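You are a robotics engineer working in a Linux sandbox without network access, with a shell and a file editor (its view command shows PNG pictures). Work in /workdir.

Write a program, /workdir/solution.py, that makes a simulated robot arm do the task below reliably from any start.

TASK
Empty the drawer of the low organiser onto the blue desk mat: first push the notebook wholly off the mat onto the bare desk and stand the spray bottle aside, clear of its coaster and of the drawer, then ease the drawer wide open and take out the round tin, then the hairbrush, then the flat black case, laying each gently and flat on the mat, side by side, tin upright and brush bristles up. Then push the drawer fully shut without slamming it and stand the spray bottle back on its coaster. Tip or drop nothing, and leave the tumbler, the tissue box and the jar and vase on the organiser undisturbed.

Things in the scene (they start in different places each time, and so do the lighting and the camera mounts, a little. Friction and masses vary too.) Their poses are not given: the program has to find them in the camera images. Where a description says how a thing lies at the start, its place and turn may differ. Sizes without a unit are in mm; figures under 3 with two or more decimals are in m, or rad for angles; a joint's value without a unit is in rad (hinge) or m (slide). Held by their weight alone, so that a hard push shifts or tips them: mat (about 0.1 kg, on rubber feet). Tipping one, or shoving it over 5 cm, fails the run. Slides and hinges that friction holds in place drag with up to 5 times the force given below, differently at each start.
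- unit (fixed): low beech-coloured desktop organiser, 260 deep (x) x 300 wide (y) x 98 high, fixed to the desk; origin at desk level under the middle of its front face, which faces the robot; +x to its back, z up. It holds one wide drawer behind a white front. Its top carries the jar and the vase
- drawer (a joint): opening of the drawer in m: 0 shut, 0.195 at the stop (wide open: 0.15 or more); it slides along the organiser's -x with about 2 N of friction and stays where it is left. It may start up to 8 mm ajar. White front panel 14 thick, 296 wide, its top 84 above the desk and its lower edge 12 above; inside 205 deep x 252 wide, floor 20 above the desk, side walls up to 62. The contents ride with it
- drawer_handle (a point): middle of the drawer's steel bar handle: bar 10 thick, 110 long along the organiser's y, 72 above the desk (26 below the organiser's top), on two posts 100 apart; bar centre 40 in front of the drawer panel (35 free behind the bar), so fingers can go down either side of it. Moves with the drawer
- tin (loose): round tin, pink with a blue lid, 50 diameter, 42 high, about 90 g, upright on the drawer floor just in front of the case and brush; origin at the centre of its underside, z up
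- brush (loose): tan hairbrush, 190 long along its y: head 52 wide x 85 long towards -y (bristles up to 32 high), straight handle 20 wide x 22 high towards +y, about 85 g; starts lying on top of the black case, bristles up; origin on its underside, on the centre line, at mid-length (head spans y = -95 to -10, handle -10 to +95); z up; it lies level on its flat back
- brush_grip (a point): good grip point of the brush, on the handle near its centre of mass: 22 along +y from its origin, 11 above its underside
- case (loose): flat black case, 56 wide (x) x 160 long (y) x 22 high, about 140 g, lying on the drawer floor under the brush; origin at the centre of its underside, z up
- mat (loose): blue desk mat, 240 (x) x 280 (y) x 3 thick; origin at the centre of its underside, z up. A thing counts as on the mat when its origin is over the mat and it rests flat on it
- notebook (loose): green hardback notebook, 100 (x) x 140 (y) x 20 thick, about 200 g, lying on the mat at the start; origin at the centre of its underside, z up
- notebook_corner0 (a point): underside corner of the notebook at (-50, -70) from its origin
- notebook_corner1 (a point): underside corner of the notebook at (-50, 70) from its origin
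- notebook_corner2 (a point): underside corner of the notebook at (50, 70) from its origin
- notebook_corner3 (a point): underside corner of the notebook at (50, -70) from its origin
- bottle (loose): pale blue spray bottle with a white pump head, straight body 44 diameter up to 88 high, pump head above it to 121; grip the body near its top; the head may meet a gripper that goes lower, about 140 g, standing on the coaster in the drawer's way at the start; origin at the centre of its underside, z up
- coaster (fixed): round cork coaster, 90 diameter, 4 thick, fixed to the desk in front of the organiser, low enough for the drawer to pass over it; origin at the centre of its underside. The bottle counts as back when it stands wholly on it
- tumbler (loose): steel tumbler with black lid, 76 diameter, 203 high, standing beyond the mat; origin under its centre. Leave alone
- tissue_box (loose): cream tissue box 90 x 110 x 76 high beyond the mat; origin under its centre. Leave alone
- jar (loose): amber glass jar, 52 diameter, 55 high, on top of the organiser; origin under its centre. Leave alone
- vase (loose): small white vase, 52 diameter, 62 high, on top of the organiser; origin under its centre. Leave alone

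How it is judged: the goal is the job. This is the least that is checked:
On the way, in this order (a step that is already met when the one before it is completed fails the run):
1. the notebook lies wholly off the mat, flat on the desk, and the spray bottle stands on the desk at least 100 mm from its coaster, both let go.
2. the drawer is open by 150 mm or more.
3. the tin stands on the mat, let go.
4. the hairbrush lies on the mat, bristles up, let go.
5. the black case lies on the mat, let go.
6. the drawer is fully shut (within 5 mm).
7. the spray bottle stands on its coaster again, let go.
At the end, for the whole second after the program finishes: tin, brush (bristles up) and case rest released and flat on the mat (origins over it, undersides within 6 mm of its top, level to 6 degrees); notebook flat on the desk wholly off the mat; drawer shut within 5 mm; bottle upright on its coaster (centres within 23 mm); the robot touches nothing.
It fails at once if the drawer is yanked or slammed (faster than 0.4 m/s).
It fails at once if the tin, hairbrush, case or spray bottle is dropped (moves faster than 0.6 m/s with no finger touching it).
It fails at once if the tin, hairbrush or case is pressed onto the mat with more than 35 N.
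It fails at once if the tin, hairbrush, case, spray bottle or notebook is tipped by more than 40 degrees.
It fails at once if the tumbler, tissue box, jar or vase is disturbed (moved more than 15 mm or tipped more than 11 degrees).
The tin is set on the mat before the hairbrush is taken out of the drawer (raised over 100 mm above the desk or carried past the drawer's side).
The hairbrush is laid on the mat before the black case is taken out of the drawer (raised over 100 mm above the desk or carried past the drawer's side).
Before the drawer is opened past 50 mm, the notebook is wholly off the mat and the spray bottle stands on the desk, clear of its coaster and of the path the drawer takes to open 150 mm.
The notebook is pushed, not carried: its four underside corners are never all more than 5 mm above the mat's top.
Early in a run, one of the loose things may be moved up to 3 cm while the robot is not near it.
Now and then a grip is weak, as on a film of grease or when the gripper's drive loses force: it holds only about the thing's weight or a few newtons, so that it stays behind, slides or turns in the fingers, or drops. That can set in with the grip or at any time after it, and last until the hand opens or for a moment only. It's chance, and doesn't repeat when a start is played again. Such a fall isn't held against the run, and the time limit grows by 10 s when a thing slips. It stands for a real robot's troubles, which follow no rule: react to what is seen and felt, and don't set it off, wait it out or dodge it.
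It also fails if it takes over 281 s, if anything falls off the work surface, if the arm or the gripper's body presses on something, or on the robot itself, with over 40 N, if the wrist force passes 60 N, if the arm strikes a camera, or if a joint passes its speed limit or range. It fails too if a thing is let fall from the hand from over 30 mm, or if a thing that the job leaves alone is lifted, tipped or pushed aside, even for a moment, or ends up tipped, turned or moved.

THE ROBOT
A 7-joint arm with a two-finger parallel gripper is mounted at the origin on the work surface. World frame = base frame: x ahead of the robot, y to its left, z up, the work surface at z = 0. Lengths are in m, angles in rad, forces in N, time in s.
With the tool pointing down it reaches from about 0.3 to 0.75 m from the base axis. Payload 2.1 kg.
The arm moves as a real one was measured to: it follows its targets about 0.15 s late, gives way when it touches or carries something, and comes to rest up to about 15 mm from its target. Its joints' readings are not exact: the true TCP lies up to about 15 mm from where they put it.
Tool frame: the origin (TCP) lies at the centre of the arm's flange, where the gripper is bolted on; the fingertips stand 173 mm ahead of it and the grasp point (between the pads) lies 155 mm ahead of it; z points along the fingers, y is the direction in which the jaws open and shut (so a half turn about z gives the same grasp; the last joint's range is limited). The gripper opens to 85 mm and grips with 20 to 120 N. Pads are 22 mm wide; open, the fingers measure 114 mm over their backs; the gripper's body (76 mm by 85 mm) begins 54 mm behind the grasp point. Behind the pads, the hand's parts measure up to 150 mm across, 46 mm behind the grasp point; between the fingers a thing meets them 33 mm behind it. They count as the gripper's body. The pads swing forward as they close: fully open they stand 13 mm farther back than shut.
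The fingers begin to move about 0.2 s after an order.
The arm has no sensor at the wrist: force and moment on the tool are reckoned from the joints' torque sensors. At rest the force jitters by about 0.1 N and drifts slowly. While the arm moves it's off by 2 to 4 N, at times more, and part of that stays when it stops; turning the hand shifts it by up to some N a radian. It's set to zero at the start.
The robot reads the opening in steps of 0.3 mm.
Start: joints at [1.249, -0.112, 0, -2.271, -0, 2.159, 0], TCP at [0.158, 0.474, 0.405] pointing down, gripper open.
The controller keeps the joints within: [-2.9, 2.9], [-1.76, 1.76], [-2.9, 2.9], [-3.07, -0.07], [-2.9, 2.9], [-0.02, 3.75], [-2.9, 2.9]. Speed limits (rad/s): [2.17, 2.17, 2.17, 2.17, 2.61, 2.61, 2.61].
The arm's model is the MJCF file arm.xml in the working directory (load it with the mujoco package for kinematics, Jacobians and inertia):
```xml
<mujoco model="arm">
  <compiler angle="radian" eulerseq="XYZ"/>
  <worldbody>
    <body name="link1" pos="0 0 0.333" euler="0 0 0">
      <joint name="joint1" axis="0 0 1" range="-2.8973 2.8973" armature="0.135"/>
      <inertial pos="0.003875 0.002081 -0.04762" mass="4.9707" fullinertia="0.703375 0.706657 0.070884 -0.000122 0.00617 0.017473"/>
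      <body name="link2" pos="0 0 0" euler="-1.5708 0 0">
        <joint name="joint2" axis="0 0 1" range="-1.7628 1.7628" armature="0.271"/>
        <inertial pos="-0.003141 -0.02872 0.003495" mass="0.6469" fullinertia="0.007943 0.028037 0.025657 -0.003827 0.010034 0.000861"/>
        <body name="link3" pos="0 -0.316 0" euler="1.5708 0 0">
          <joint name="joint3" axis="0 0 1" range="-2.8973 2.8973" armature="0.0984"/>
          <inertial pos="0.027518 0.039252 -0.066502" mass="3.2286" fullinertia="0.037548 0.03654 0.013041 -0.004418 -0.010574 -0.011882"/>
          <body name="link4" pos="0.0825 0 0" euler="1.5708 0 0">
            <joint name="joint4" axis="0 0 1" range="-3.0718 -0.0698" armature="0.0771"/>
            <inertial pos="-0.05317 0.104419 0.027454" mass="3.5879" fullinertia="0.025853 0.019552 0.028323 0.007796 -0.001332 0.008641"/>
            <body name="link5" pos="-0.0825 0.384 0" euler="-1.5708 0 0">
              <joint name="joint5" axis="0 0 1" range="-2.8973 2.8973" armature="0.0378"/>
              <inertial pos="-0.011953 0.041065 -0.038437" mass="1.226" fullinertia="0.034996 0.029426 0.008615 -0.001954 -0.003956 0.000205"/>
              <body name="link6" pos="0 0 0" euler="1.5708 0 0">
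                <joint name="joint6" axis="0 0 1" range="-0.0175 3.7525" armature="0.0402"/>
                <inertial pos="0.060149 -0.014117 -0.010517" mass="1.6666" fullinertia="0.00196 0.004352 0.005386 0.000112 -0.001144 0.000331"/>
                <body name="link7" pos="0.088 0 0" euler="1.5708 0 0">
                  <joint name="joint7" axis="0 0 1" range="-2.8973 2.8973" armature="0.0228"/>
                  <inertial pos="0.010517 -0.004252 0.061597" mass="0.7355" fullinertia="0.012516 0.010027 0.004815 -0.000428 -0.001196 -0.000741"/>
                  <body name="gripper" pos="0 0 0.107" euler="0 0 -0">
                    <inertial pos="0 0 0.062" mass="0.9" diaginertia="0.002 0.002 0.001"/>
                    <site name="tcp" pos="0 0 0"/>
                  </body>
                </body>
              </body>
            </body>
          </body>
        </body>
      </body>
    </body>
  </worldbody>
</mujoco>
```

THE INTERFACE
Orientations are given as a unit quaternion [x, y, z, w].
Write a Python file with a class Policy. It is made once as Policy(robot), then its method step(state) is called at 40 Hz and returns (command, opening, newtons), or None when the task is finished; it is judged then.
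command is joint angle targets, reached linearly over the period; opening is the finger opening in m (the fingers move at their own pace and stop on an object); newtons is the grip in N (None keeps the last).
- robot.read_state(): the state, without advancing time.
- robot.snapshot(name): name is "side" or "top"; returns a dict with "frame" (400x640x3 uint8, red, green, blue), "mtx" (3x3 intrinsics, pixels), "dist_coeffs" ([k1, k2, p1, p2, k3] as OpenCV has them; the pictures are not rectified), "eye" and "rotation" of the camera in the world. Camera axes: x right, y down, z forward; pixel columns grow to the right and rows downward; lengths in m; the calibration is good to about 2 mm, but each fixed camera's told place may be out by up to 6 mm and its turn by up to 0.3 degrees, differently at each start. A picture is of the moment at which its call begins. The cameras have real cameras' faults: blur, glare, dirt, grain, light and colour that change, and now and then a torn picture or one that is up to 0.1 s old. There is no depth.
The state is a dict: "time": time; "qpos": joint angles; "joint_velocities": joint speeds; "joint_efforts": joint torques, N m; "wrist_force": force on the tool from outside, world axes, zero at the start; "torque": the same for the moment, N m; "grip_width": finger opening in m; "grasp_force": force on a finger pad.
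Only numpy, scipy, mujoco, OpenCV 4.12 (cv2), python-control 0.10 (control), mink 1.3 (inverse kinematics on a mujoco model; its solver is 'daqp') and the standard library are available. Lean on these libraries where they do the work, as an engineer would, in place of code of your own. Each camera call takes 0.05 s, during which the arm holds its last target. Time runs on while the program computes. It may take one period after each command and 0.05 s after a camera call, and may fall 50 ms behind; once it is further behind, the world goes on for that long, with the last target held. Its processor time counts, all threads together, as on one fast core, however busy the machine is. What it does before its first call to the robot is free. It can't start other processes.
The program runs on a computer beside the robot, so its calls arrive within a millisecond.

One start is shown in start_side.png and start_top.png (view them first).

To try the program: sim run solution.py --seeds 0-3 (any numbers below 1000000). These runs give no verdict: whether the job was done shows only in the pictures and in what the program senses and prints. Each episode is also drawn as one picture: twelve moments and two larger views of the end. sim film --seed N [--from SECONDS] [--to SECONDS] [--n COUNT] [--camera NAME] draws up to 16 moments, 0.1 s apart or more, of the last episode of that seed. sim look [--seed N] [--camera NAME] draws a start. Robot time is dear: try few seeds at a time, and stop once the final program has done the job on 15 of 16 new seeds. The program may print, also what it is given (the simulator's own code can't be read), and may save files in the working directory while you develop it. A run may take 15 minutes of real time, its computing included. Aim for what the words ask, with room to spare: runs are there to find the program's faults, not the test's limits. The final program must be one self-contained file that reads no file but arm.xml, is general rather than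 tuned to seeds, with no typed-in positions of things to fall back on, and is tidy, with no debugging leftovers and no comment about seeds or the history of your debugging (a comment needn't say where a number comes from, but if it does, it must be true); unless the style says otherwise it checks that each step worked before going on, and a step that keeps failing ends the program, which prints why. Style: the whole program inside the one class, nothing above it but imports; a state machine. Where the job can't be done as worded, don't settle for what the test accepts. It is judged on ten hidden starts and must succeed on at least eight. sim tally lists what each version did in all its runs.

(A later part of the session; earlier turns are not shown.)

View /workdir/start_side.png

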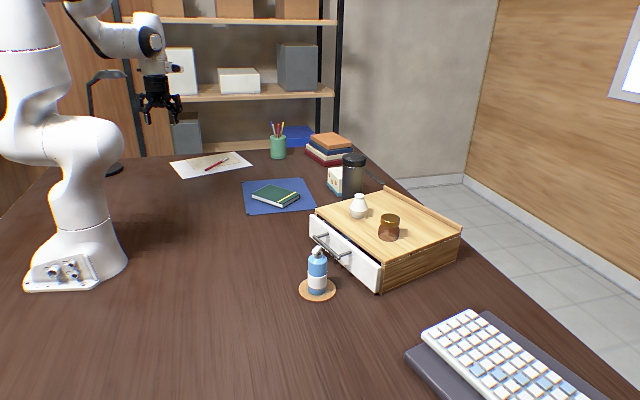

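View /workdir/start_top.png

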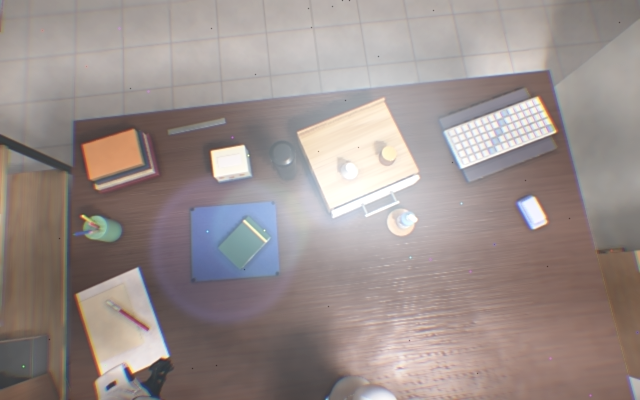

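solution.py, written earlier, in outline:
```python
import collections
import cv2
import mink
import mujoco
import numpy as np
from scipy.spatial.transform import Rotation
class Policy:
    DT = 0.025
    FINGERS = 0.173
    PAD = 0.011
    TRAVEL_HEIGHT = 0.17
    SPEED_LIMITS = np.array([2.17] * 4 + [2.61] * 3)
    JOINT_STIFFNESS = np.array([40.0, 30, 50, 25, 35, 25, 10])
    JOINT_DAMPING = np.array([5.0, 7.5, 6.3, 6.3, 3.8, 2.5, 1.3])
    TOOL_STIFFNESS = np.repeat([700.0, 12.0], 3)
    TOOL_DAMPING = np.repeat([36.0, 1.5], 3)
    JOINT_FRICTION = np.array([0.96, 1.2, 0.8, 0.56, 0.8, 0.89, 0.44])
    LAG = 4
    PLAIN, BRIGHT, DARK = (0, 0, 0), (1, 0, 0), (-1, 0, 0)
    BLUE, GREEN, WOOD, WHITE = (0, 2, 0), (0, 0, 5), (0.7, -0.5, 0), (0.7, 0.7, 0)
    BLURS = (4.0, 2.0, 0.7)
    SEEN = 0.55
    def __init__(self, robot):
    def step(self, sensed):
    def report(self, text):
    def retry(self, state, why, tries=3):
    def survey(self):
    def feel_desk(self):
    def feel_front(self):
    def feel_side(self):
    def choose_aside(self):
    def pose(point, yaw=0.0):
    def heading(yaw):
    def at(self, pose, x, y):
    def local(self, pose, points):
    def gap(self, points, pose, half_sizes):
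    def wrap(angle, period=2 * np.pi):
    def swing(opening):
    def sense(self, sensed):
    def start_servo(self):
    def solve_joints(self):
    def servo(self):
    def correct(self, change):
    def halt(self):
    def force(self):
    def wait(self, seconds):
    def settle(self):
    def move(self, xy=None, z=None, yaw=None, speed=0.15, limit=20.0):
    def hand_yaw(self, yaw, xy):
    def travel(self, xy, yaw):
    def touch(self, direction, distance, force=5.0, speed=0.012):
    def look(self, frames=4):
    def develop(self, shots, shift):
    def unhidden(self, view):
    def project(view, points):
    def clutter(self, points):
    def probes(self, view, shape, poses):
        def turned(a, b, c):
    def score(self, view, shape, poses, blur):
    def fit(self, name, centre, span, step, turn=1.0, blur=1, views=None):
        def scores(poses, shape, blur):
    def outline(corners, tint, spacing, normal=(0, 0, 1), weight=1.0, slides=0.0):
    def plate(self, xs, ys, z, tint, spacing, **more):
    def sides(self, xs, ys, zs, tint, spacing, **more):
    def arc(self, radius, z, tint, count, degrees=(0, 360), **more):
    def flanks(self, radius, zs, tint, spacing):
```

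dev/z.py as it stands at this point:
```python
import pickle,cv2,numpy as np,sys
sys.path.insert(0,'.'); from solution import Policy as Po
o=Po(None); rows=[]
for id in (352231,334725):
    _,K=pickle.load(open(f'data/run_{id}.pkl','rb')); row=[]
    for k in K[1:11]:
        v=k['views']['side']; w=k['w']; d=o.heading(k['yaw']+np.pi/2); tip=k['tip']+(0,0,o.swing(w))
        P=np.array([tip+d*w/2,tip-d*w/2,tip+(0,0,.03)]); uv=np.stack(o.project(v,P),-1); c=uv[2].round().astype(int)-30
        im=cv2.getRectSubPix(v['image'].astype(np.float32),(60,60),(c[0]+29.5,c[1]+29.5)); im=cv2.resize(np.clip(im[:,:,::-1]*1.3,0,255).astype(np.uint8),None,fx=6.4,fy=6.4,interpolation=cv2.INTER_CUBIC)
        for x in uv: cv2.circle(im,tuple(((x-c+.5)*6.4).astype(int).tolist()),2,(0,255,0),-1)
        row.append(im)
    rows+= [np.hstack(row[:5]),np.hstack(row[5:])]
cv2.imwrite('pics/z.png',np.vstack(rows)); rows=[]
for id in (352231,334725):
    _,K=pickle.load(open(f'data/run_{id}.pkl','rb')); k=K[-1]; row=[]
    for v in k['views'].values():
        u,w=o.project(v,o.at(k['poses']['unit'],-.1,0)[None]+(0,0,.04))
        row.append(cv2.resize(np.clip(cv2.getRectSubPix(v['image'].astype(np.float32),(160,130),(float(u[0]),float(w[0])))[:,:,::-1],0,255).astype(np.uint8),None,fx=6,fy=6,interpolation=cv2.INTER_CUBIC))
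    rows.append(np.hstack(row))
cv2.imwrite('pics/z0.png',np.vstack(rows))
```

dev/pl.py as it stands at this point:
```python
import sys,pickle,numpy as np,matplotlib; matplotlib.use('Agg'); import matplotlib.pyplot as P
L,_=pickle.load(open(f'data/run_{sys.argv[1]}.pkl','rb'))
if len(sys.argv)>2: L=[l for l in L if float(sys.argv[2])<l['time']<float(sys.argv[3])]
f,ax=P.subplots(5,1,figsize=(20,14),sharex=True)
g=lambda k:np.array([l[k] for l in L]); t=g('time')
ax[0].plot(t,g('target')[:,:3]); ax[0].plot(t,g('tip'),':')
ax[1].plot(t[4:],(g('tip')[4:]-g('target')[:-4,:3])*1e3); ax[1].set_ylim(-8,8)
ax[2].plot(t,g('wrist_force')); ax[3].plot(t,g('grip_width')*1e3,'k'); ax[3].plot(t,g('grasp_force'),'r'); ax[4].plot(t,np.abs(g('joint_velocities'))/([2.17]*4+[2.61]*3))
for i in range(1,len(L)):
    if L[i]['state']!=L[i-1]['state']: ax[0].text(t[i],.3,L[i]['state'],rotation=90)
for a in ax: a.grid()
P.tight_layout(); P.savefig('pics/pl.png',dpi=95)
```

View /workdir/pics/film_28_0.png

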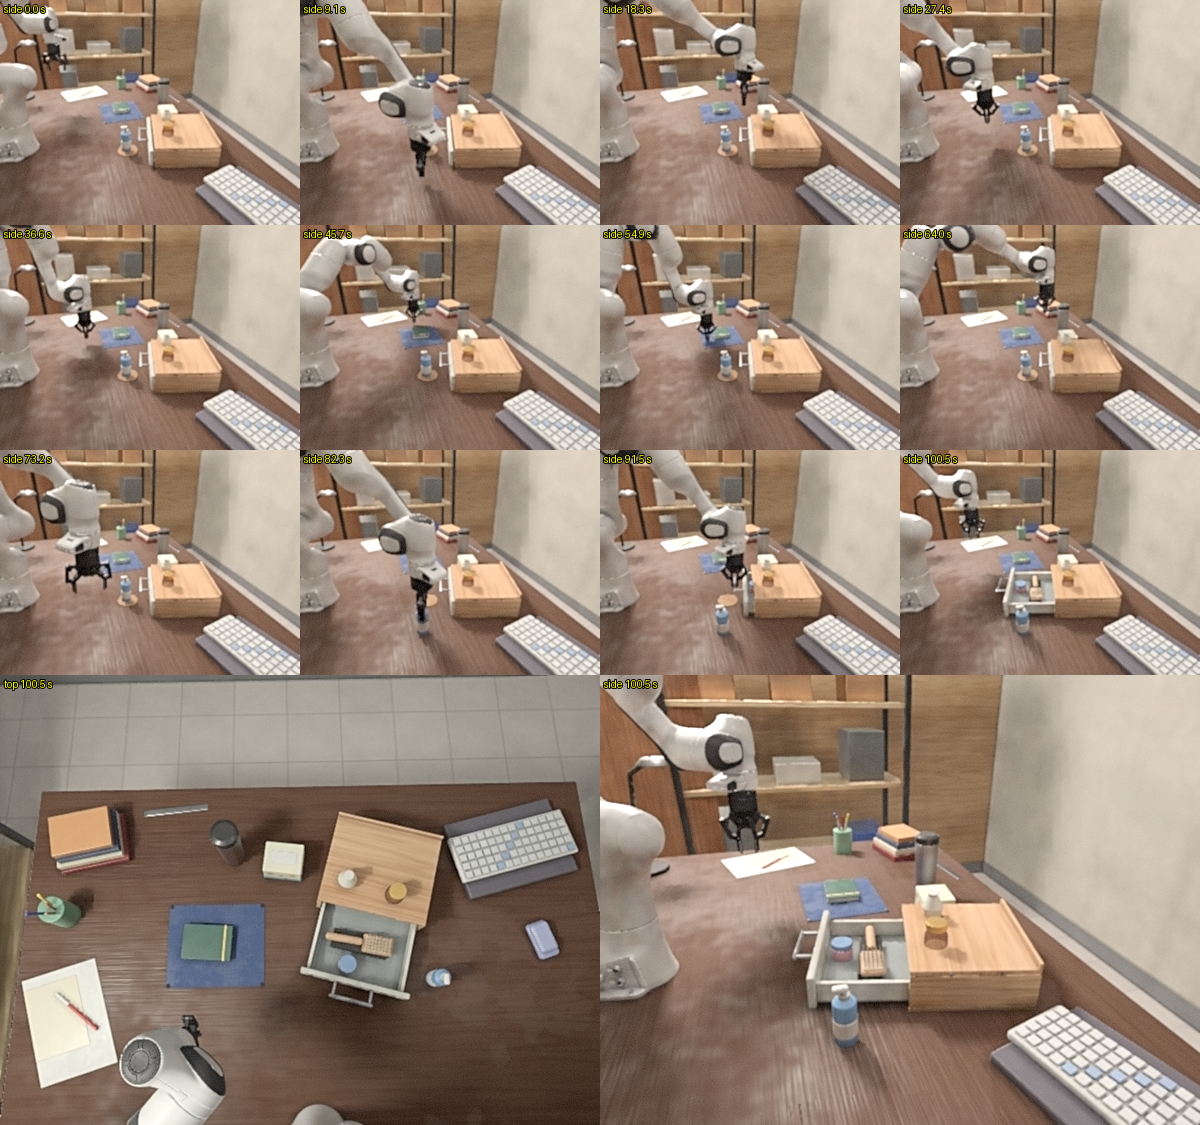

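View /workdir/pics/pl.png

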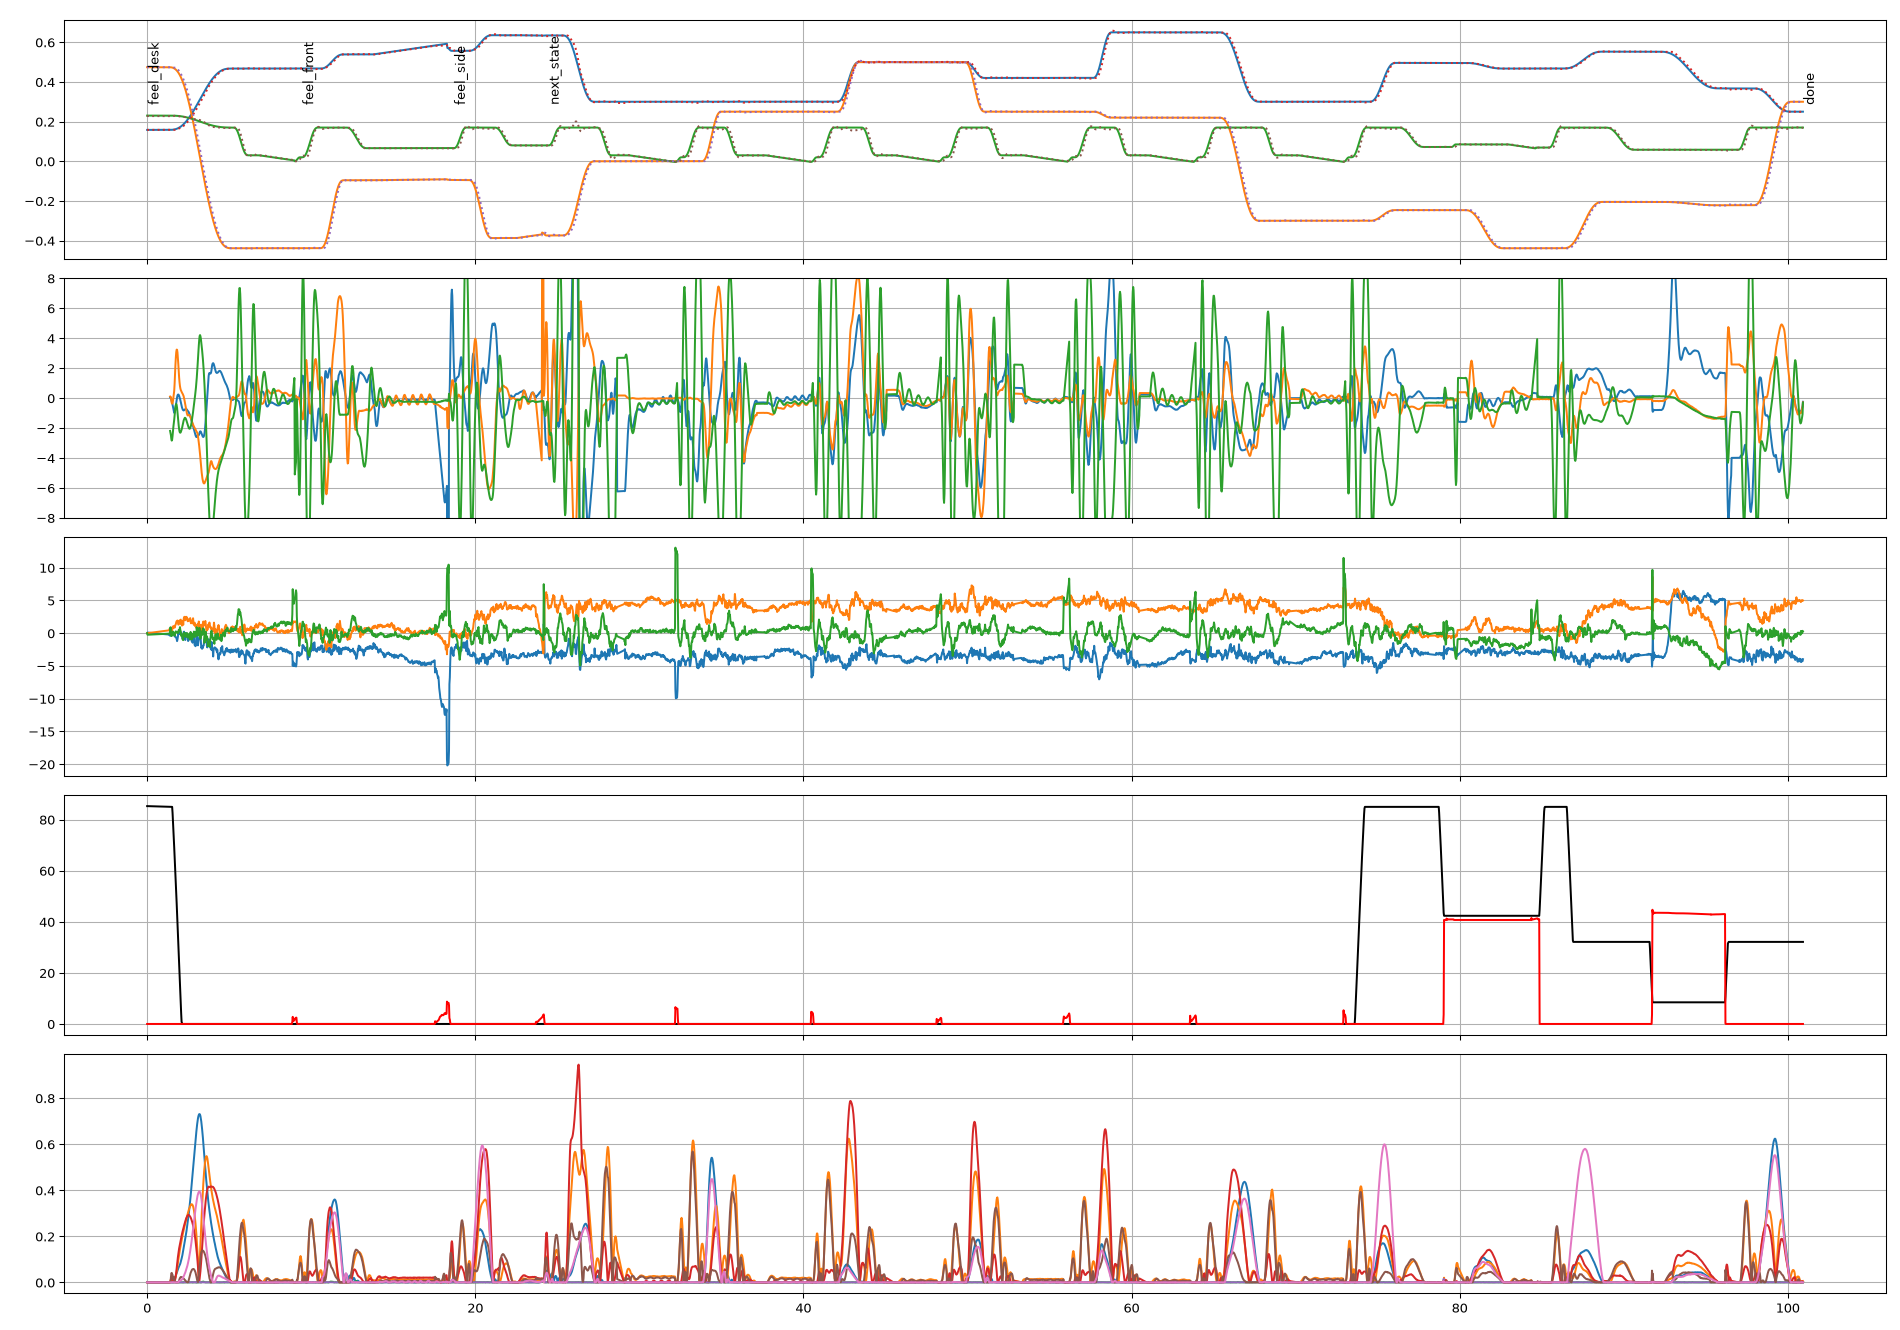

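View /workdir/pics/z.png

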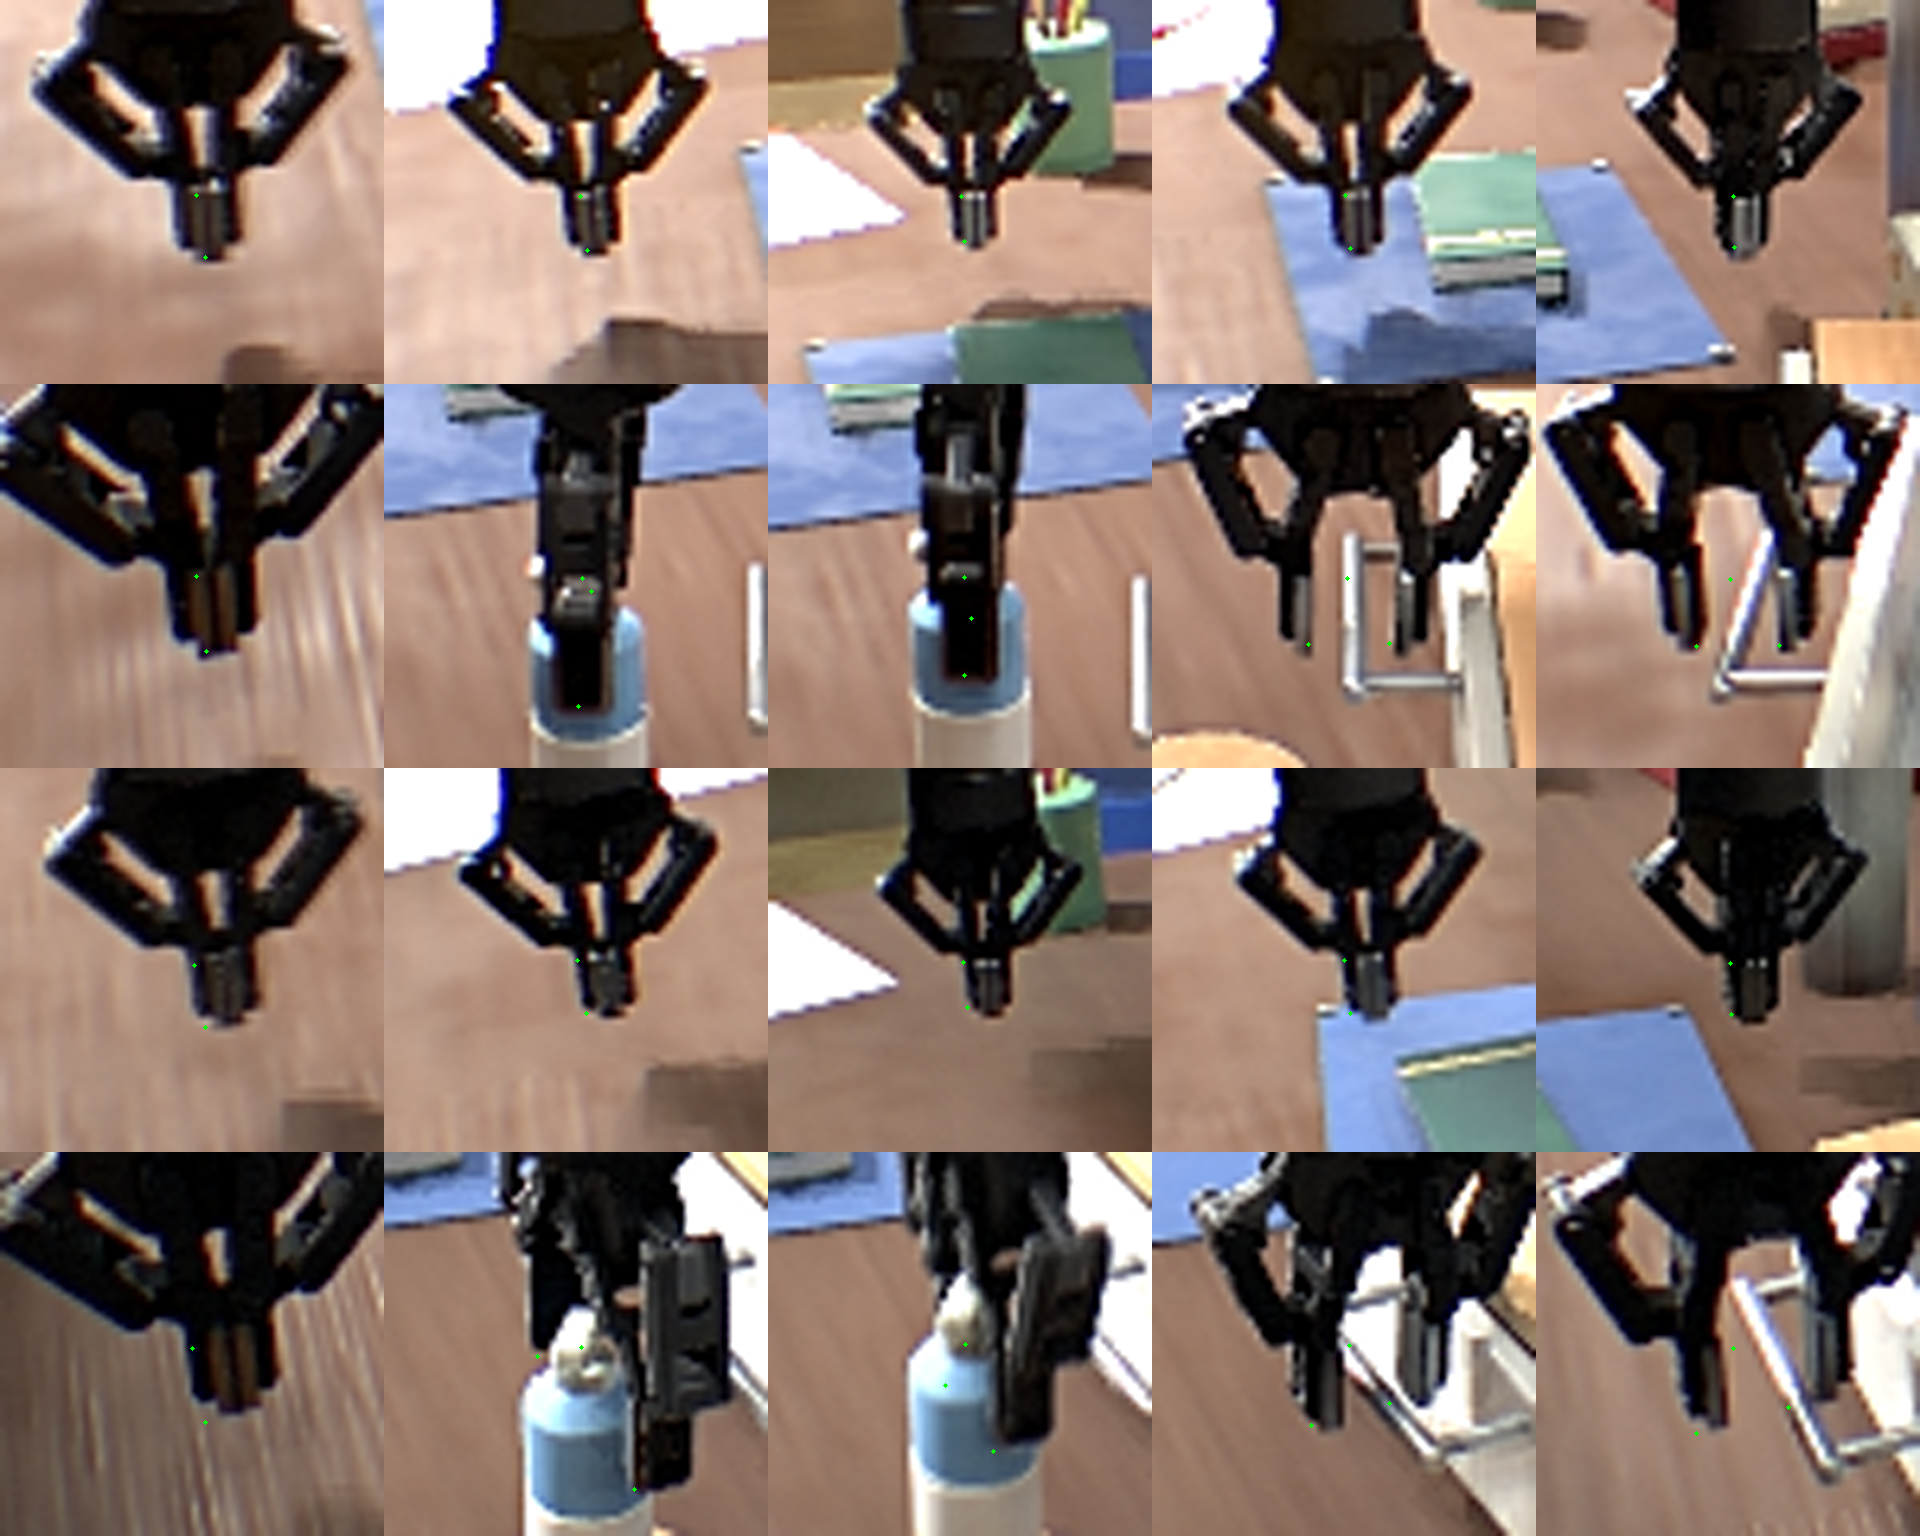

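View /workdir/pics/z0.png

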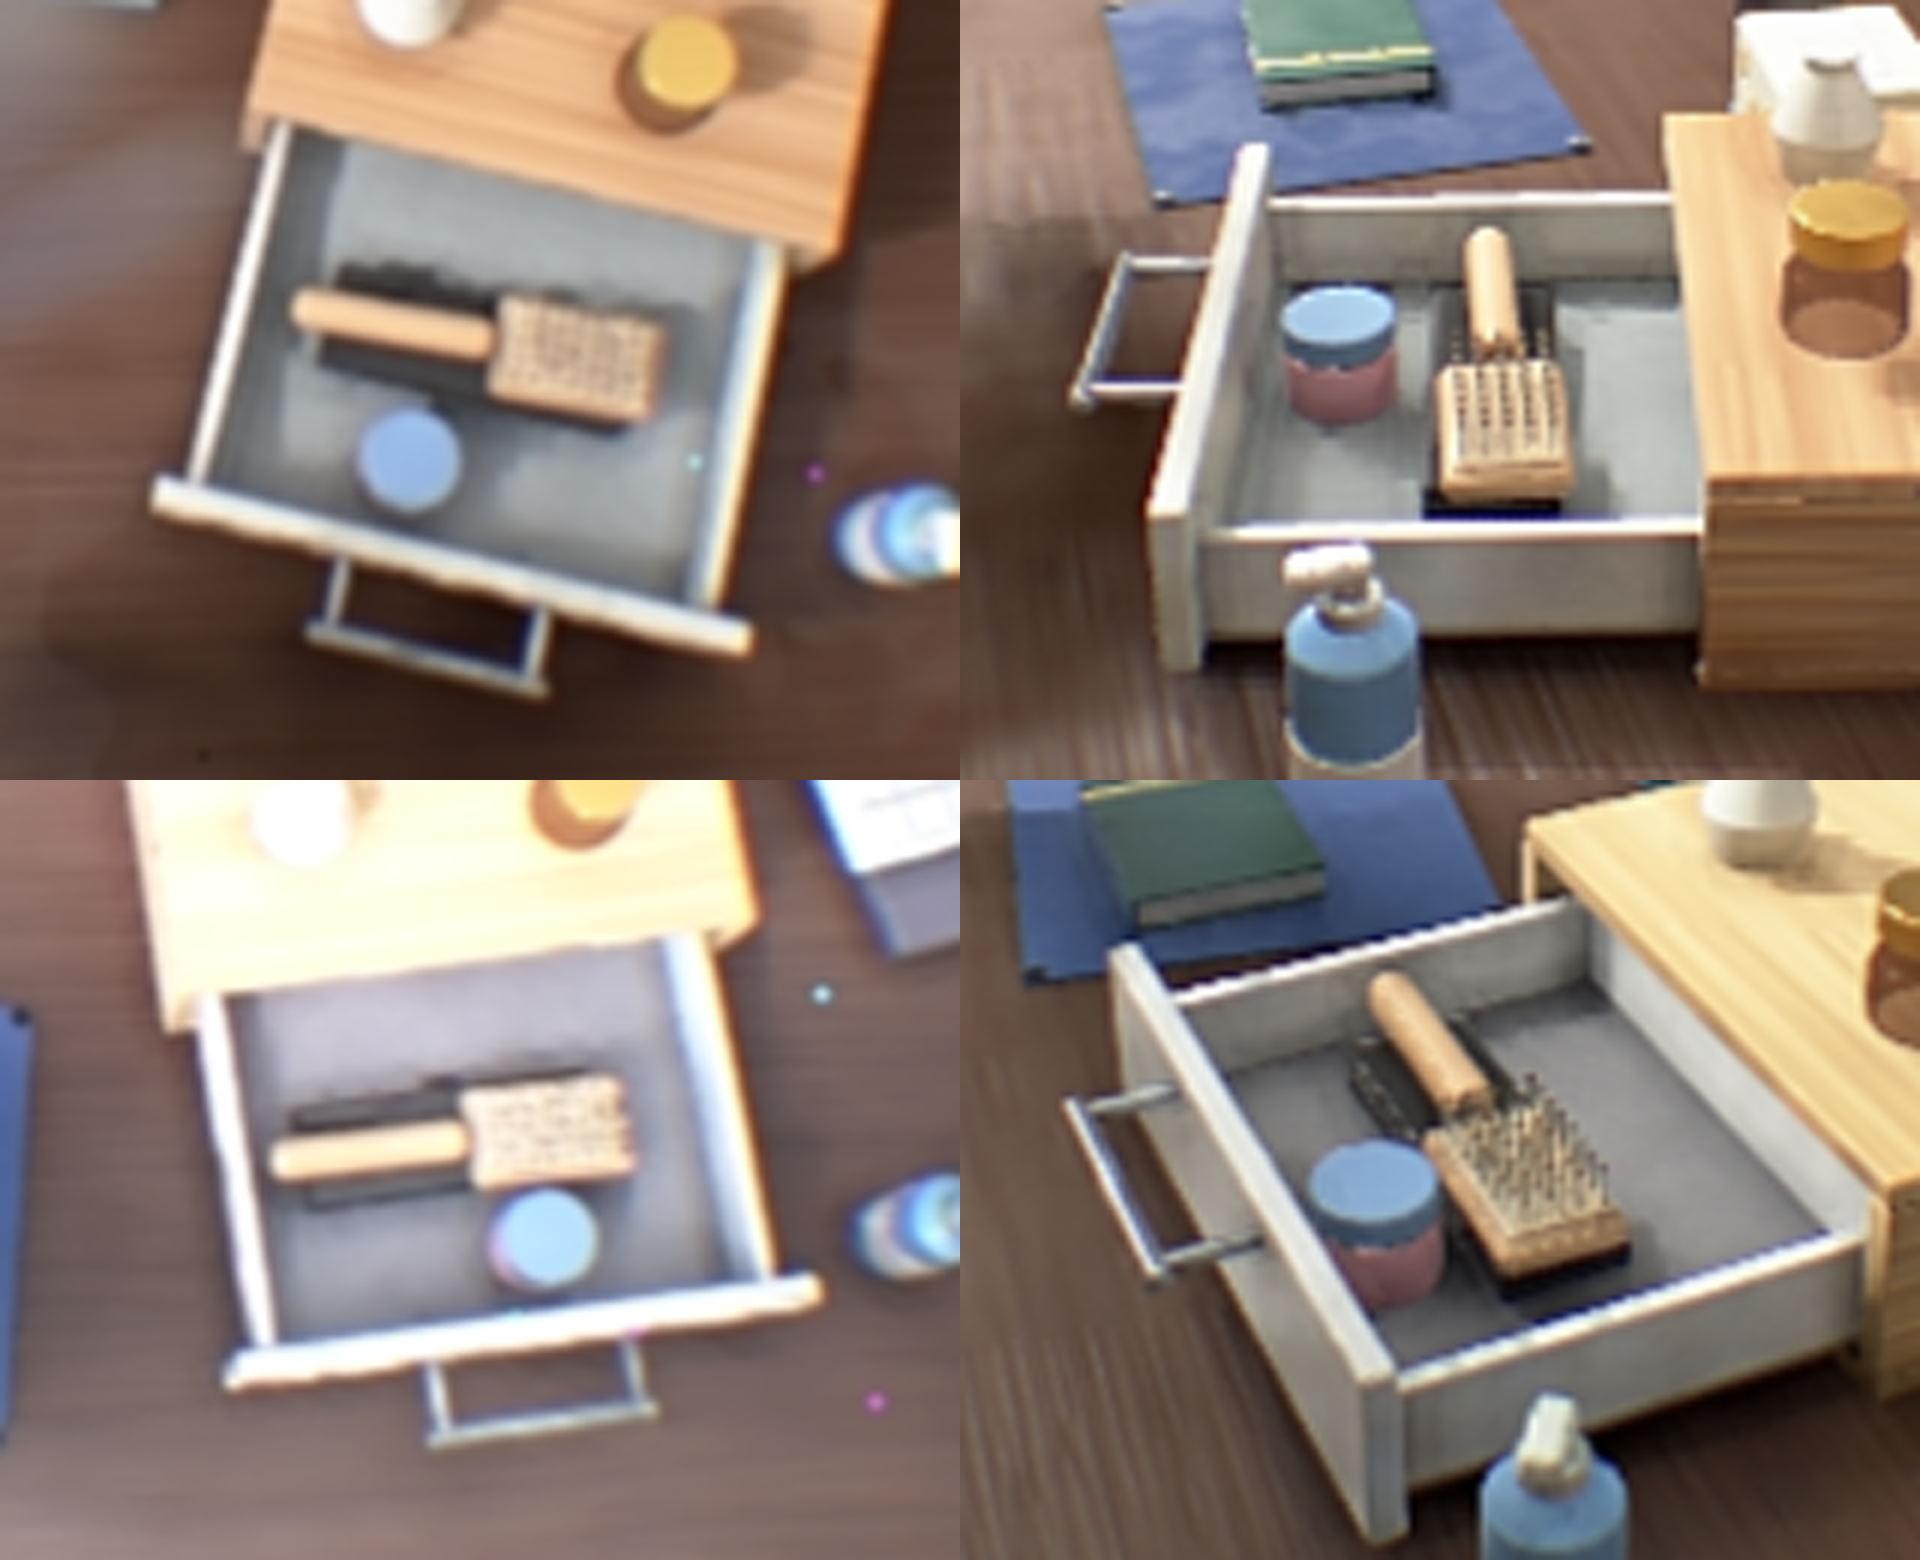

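```bash
cd /workdir; cat > dev/pl2.py <<'E'
import sys,pickle,numpy as np,matplotlib; matplotlib.use('Agg'); import matplotlib.pyplot as P
sys.path.insert(0,'.'); from solution import Policy as Po
o=Po(None)
f,ax=P.subplots(4,4,figsize=(20,14))
for r,(id,ts) in enumerate(((352231,(8.6,17.2,23.9,31.5)),(334725,(9,18.3,24.1,32.2)))):
    L,K=pickle.load(open(f'data/run_{id}.pkl','rb')); u=K[1]['poses']['unit']; print([(n,p.round(4),round(s,2)) for n,p,s in K[0]['fits']])
    for c,(T,d) in enumerate(zip(ts,(np.array([0,0,-1]),o.heading(u[3]),o.heading(u[3]+np.pi/2),np.array([0,0,-1])))):
        S=[l for l in L if T-1.6<l['time']<T+.6]; p=[]
        for l in S: o.sense(l); p.append(o.tip@d*1e3)
        p=np.array(p); p-=p.max(); t=[l['time'] for l in S]; F=np.array([-l['wrist_force']@d for l in S]); G=[l['grasp_force'] for l in S]
        ax[2*r,c].plot(t,p,'.-',t,F-F[0],'.-',t,G,'.-'); ax[2*r+1,c].plot(p,F-F[0],'.-',p,G,'.-'); ax[2*r,c].grid(); ax[2*r+1,c].grid()
P.tight_layout(); P.savefig('pics/pl.png',dpi=95)
E
python3 dev/pl2.py
```

View /workdir/pics/pl.png

```text
[('unit', array([ 0.5715, -0.1555,  0.    , -0.273 ,  0.004 ]), 1.09), ('mat', array([ 0.5065,  0.2831,  0.    , -0.0057,  0.    ]), 1.25), ('unit', array([ 0.5755, -0.154 ,  0.    , -0.2719,  0.0051]), 1.25), ('unit', array([ 0.5688, -0.1584,  0.    , -0.2723,  0.0055]), 1.07), ('unit', array([ 0.5755, -0.1539,  0.    , -0.2725,  0.0054]), 1.25), ('mat', array([ 0.5093,  0.2833,  0.    , -0.0061,  0.    ]), 1.28), ('coaster', array([ 0.4608, -0.1456,  0.    ,  0.    ,  0.    ]), 1.08), ('bottle', array([ 0.4567, -0.1407,  0.004 ,  0.    ,  0.    ]), 1.04), ('tumbler', array([0.7752, 0.2318, 0.    , 0.    , 0.    ]), 0.79), ('tissues', array([ 0.7457,  0.0821,  0.    , -0.14  ,  0.    ]), 1.06)]
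[('unit', array([ 0.6109, -0.2191,  0.    ,  0.0962,  0.004 ]), 0.83), ('mat', array([ 0.5113,  0.1639,  0.    , -0.1156,  0.    ]), 1.13), ('unit', array([ 0.6067, -0.1995,  0.    ,  0.0885,  0.0017]), 0.98), ('unit', array([ 0.6061, -0.22  ,  0.    ,  0.0905, -0.002 ]), 0.95), ('unit', array([ 0.6064, -0.2001,  0.    ,  0.0906, -0.0011]), 0.91), ('mat', array([ 0.511 ,  0.172 ,  0.    , -0.1136,  0.    ]), 1.37), ('coaster', array([ 0.4983, -0.2451,  0.    ,  0.    ,  0.    ]), 0.92), ('bottle', array([ 0.4958, -0.2462,  0.004 ,  0.    ,  0.    ]), 1.05), ('tumbler', array([0.7477, 0.304 , 0.    , 0.    , 0.    ]), 0.49), ('tissues', array([ 0.7852,  0.1587,  0.    , -0.3345,  0.    ]), 0.93)]
```

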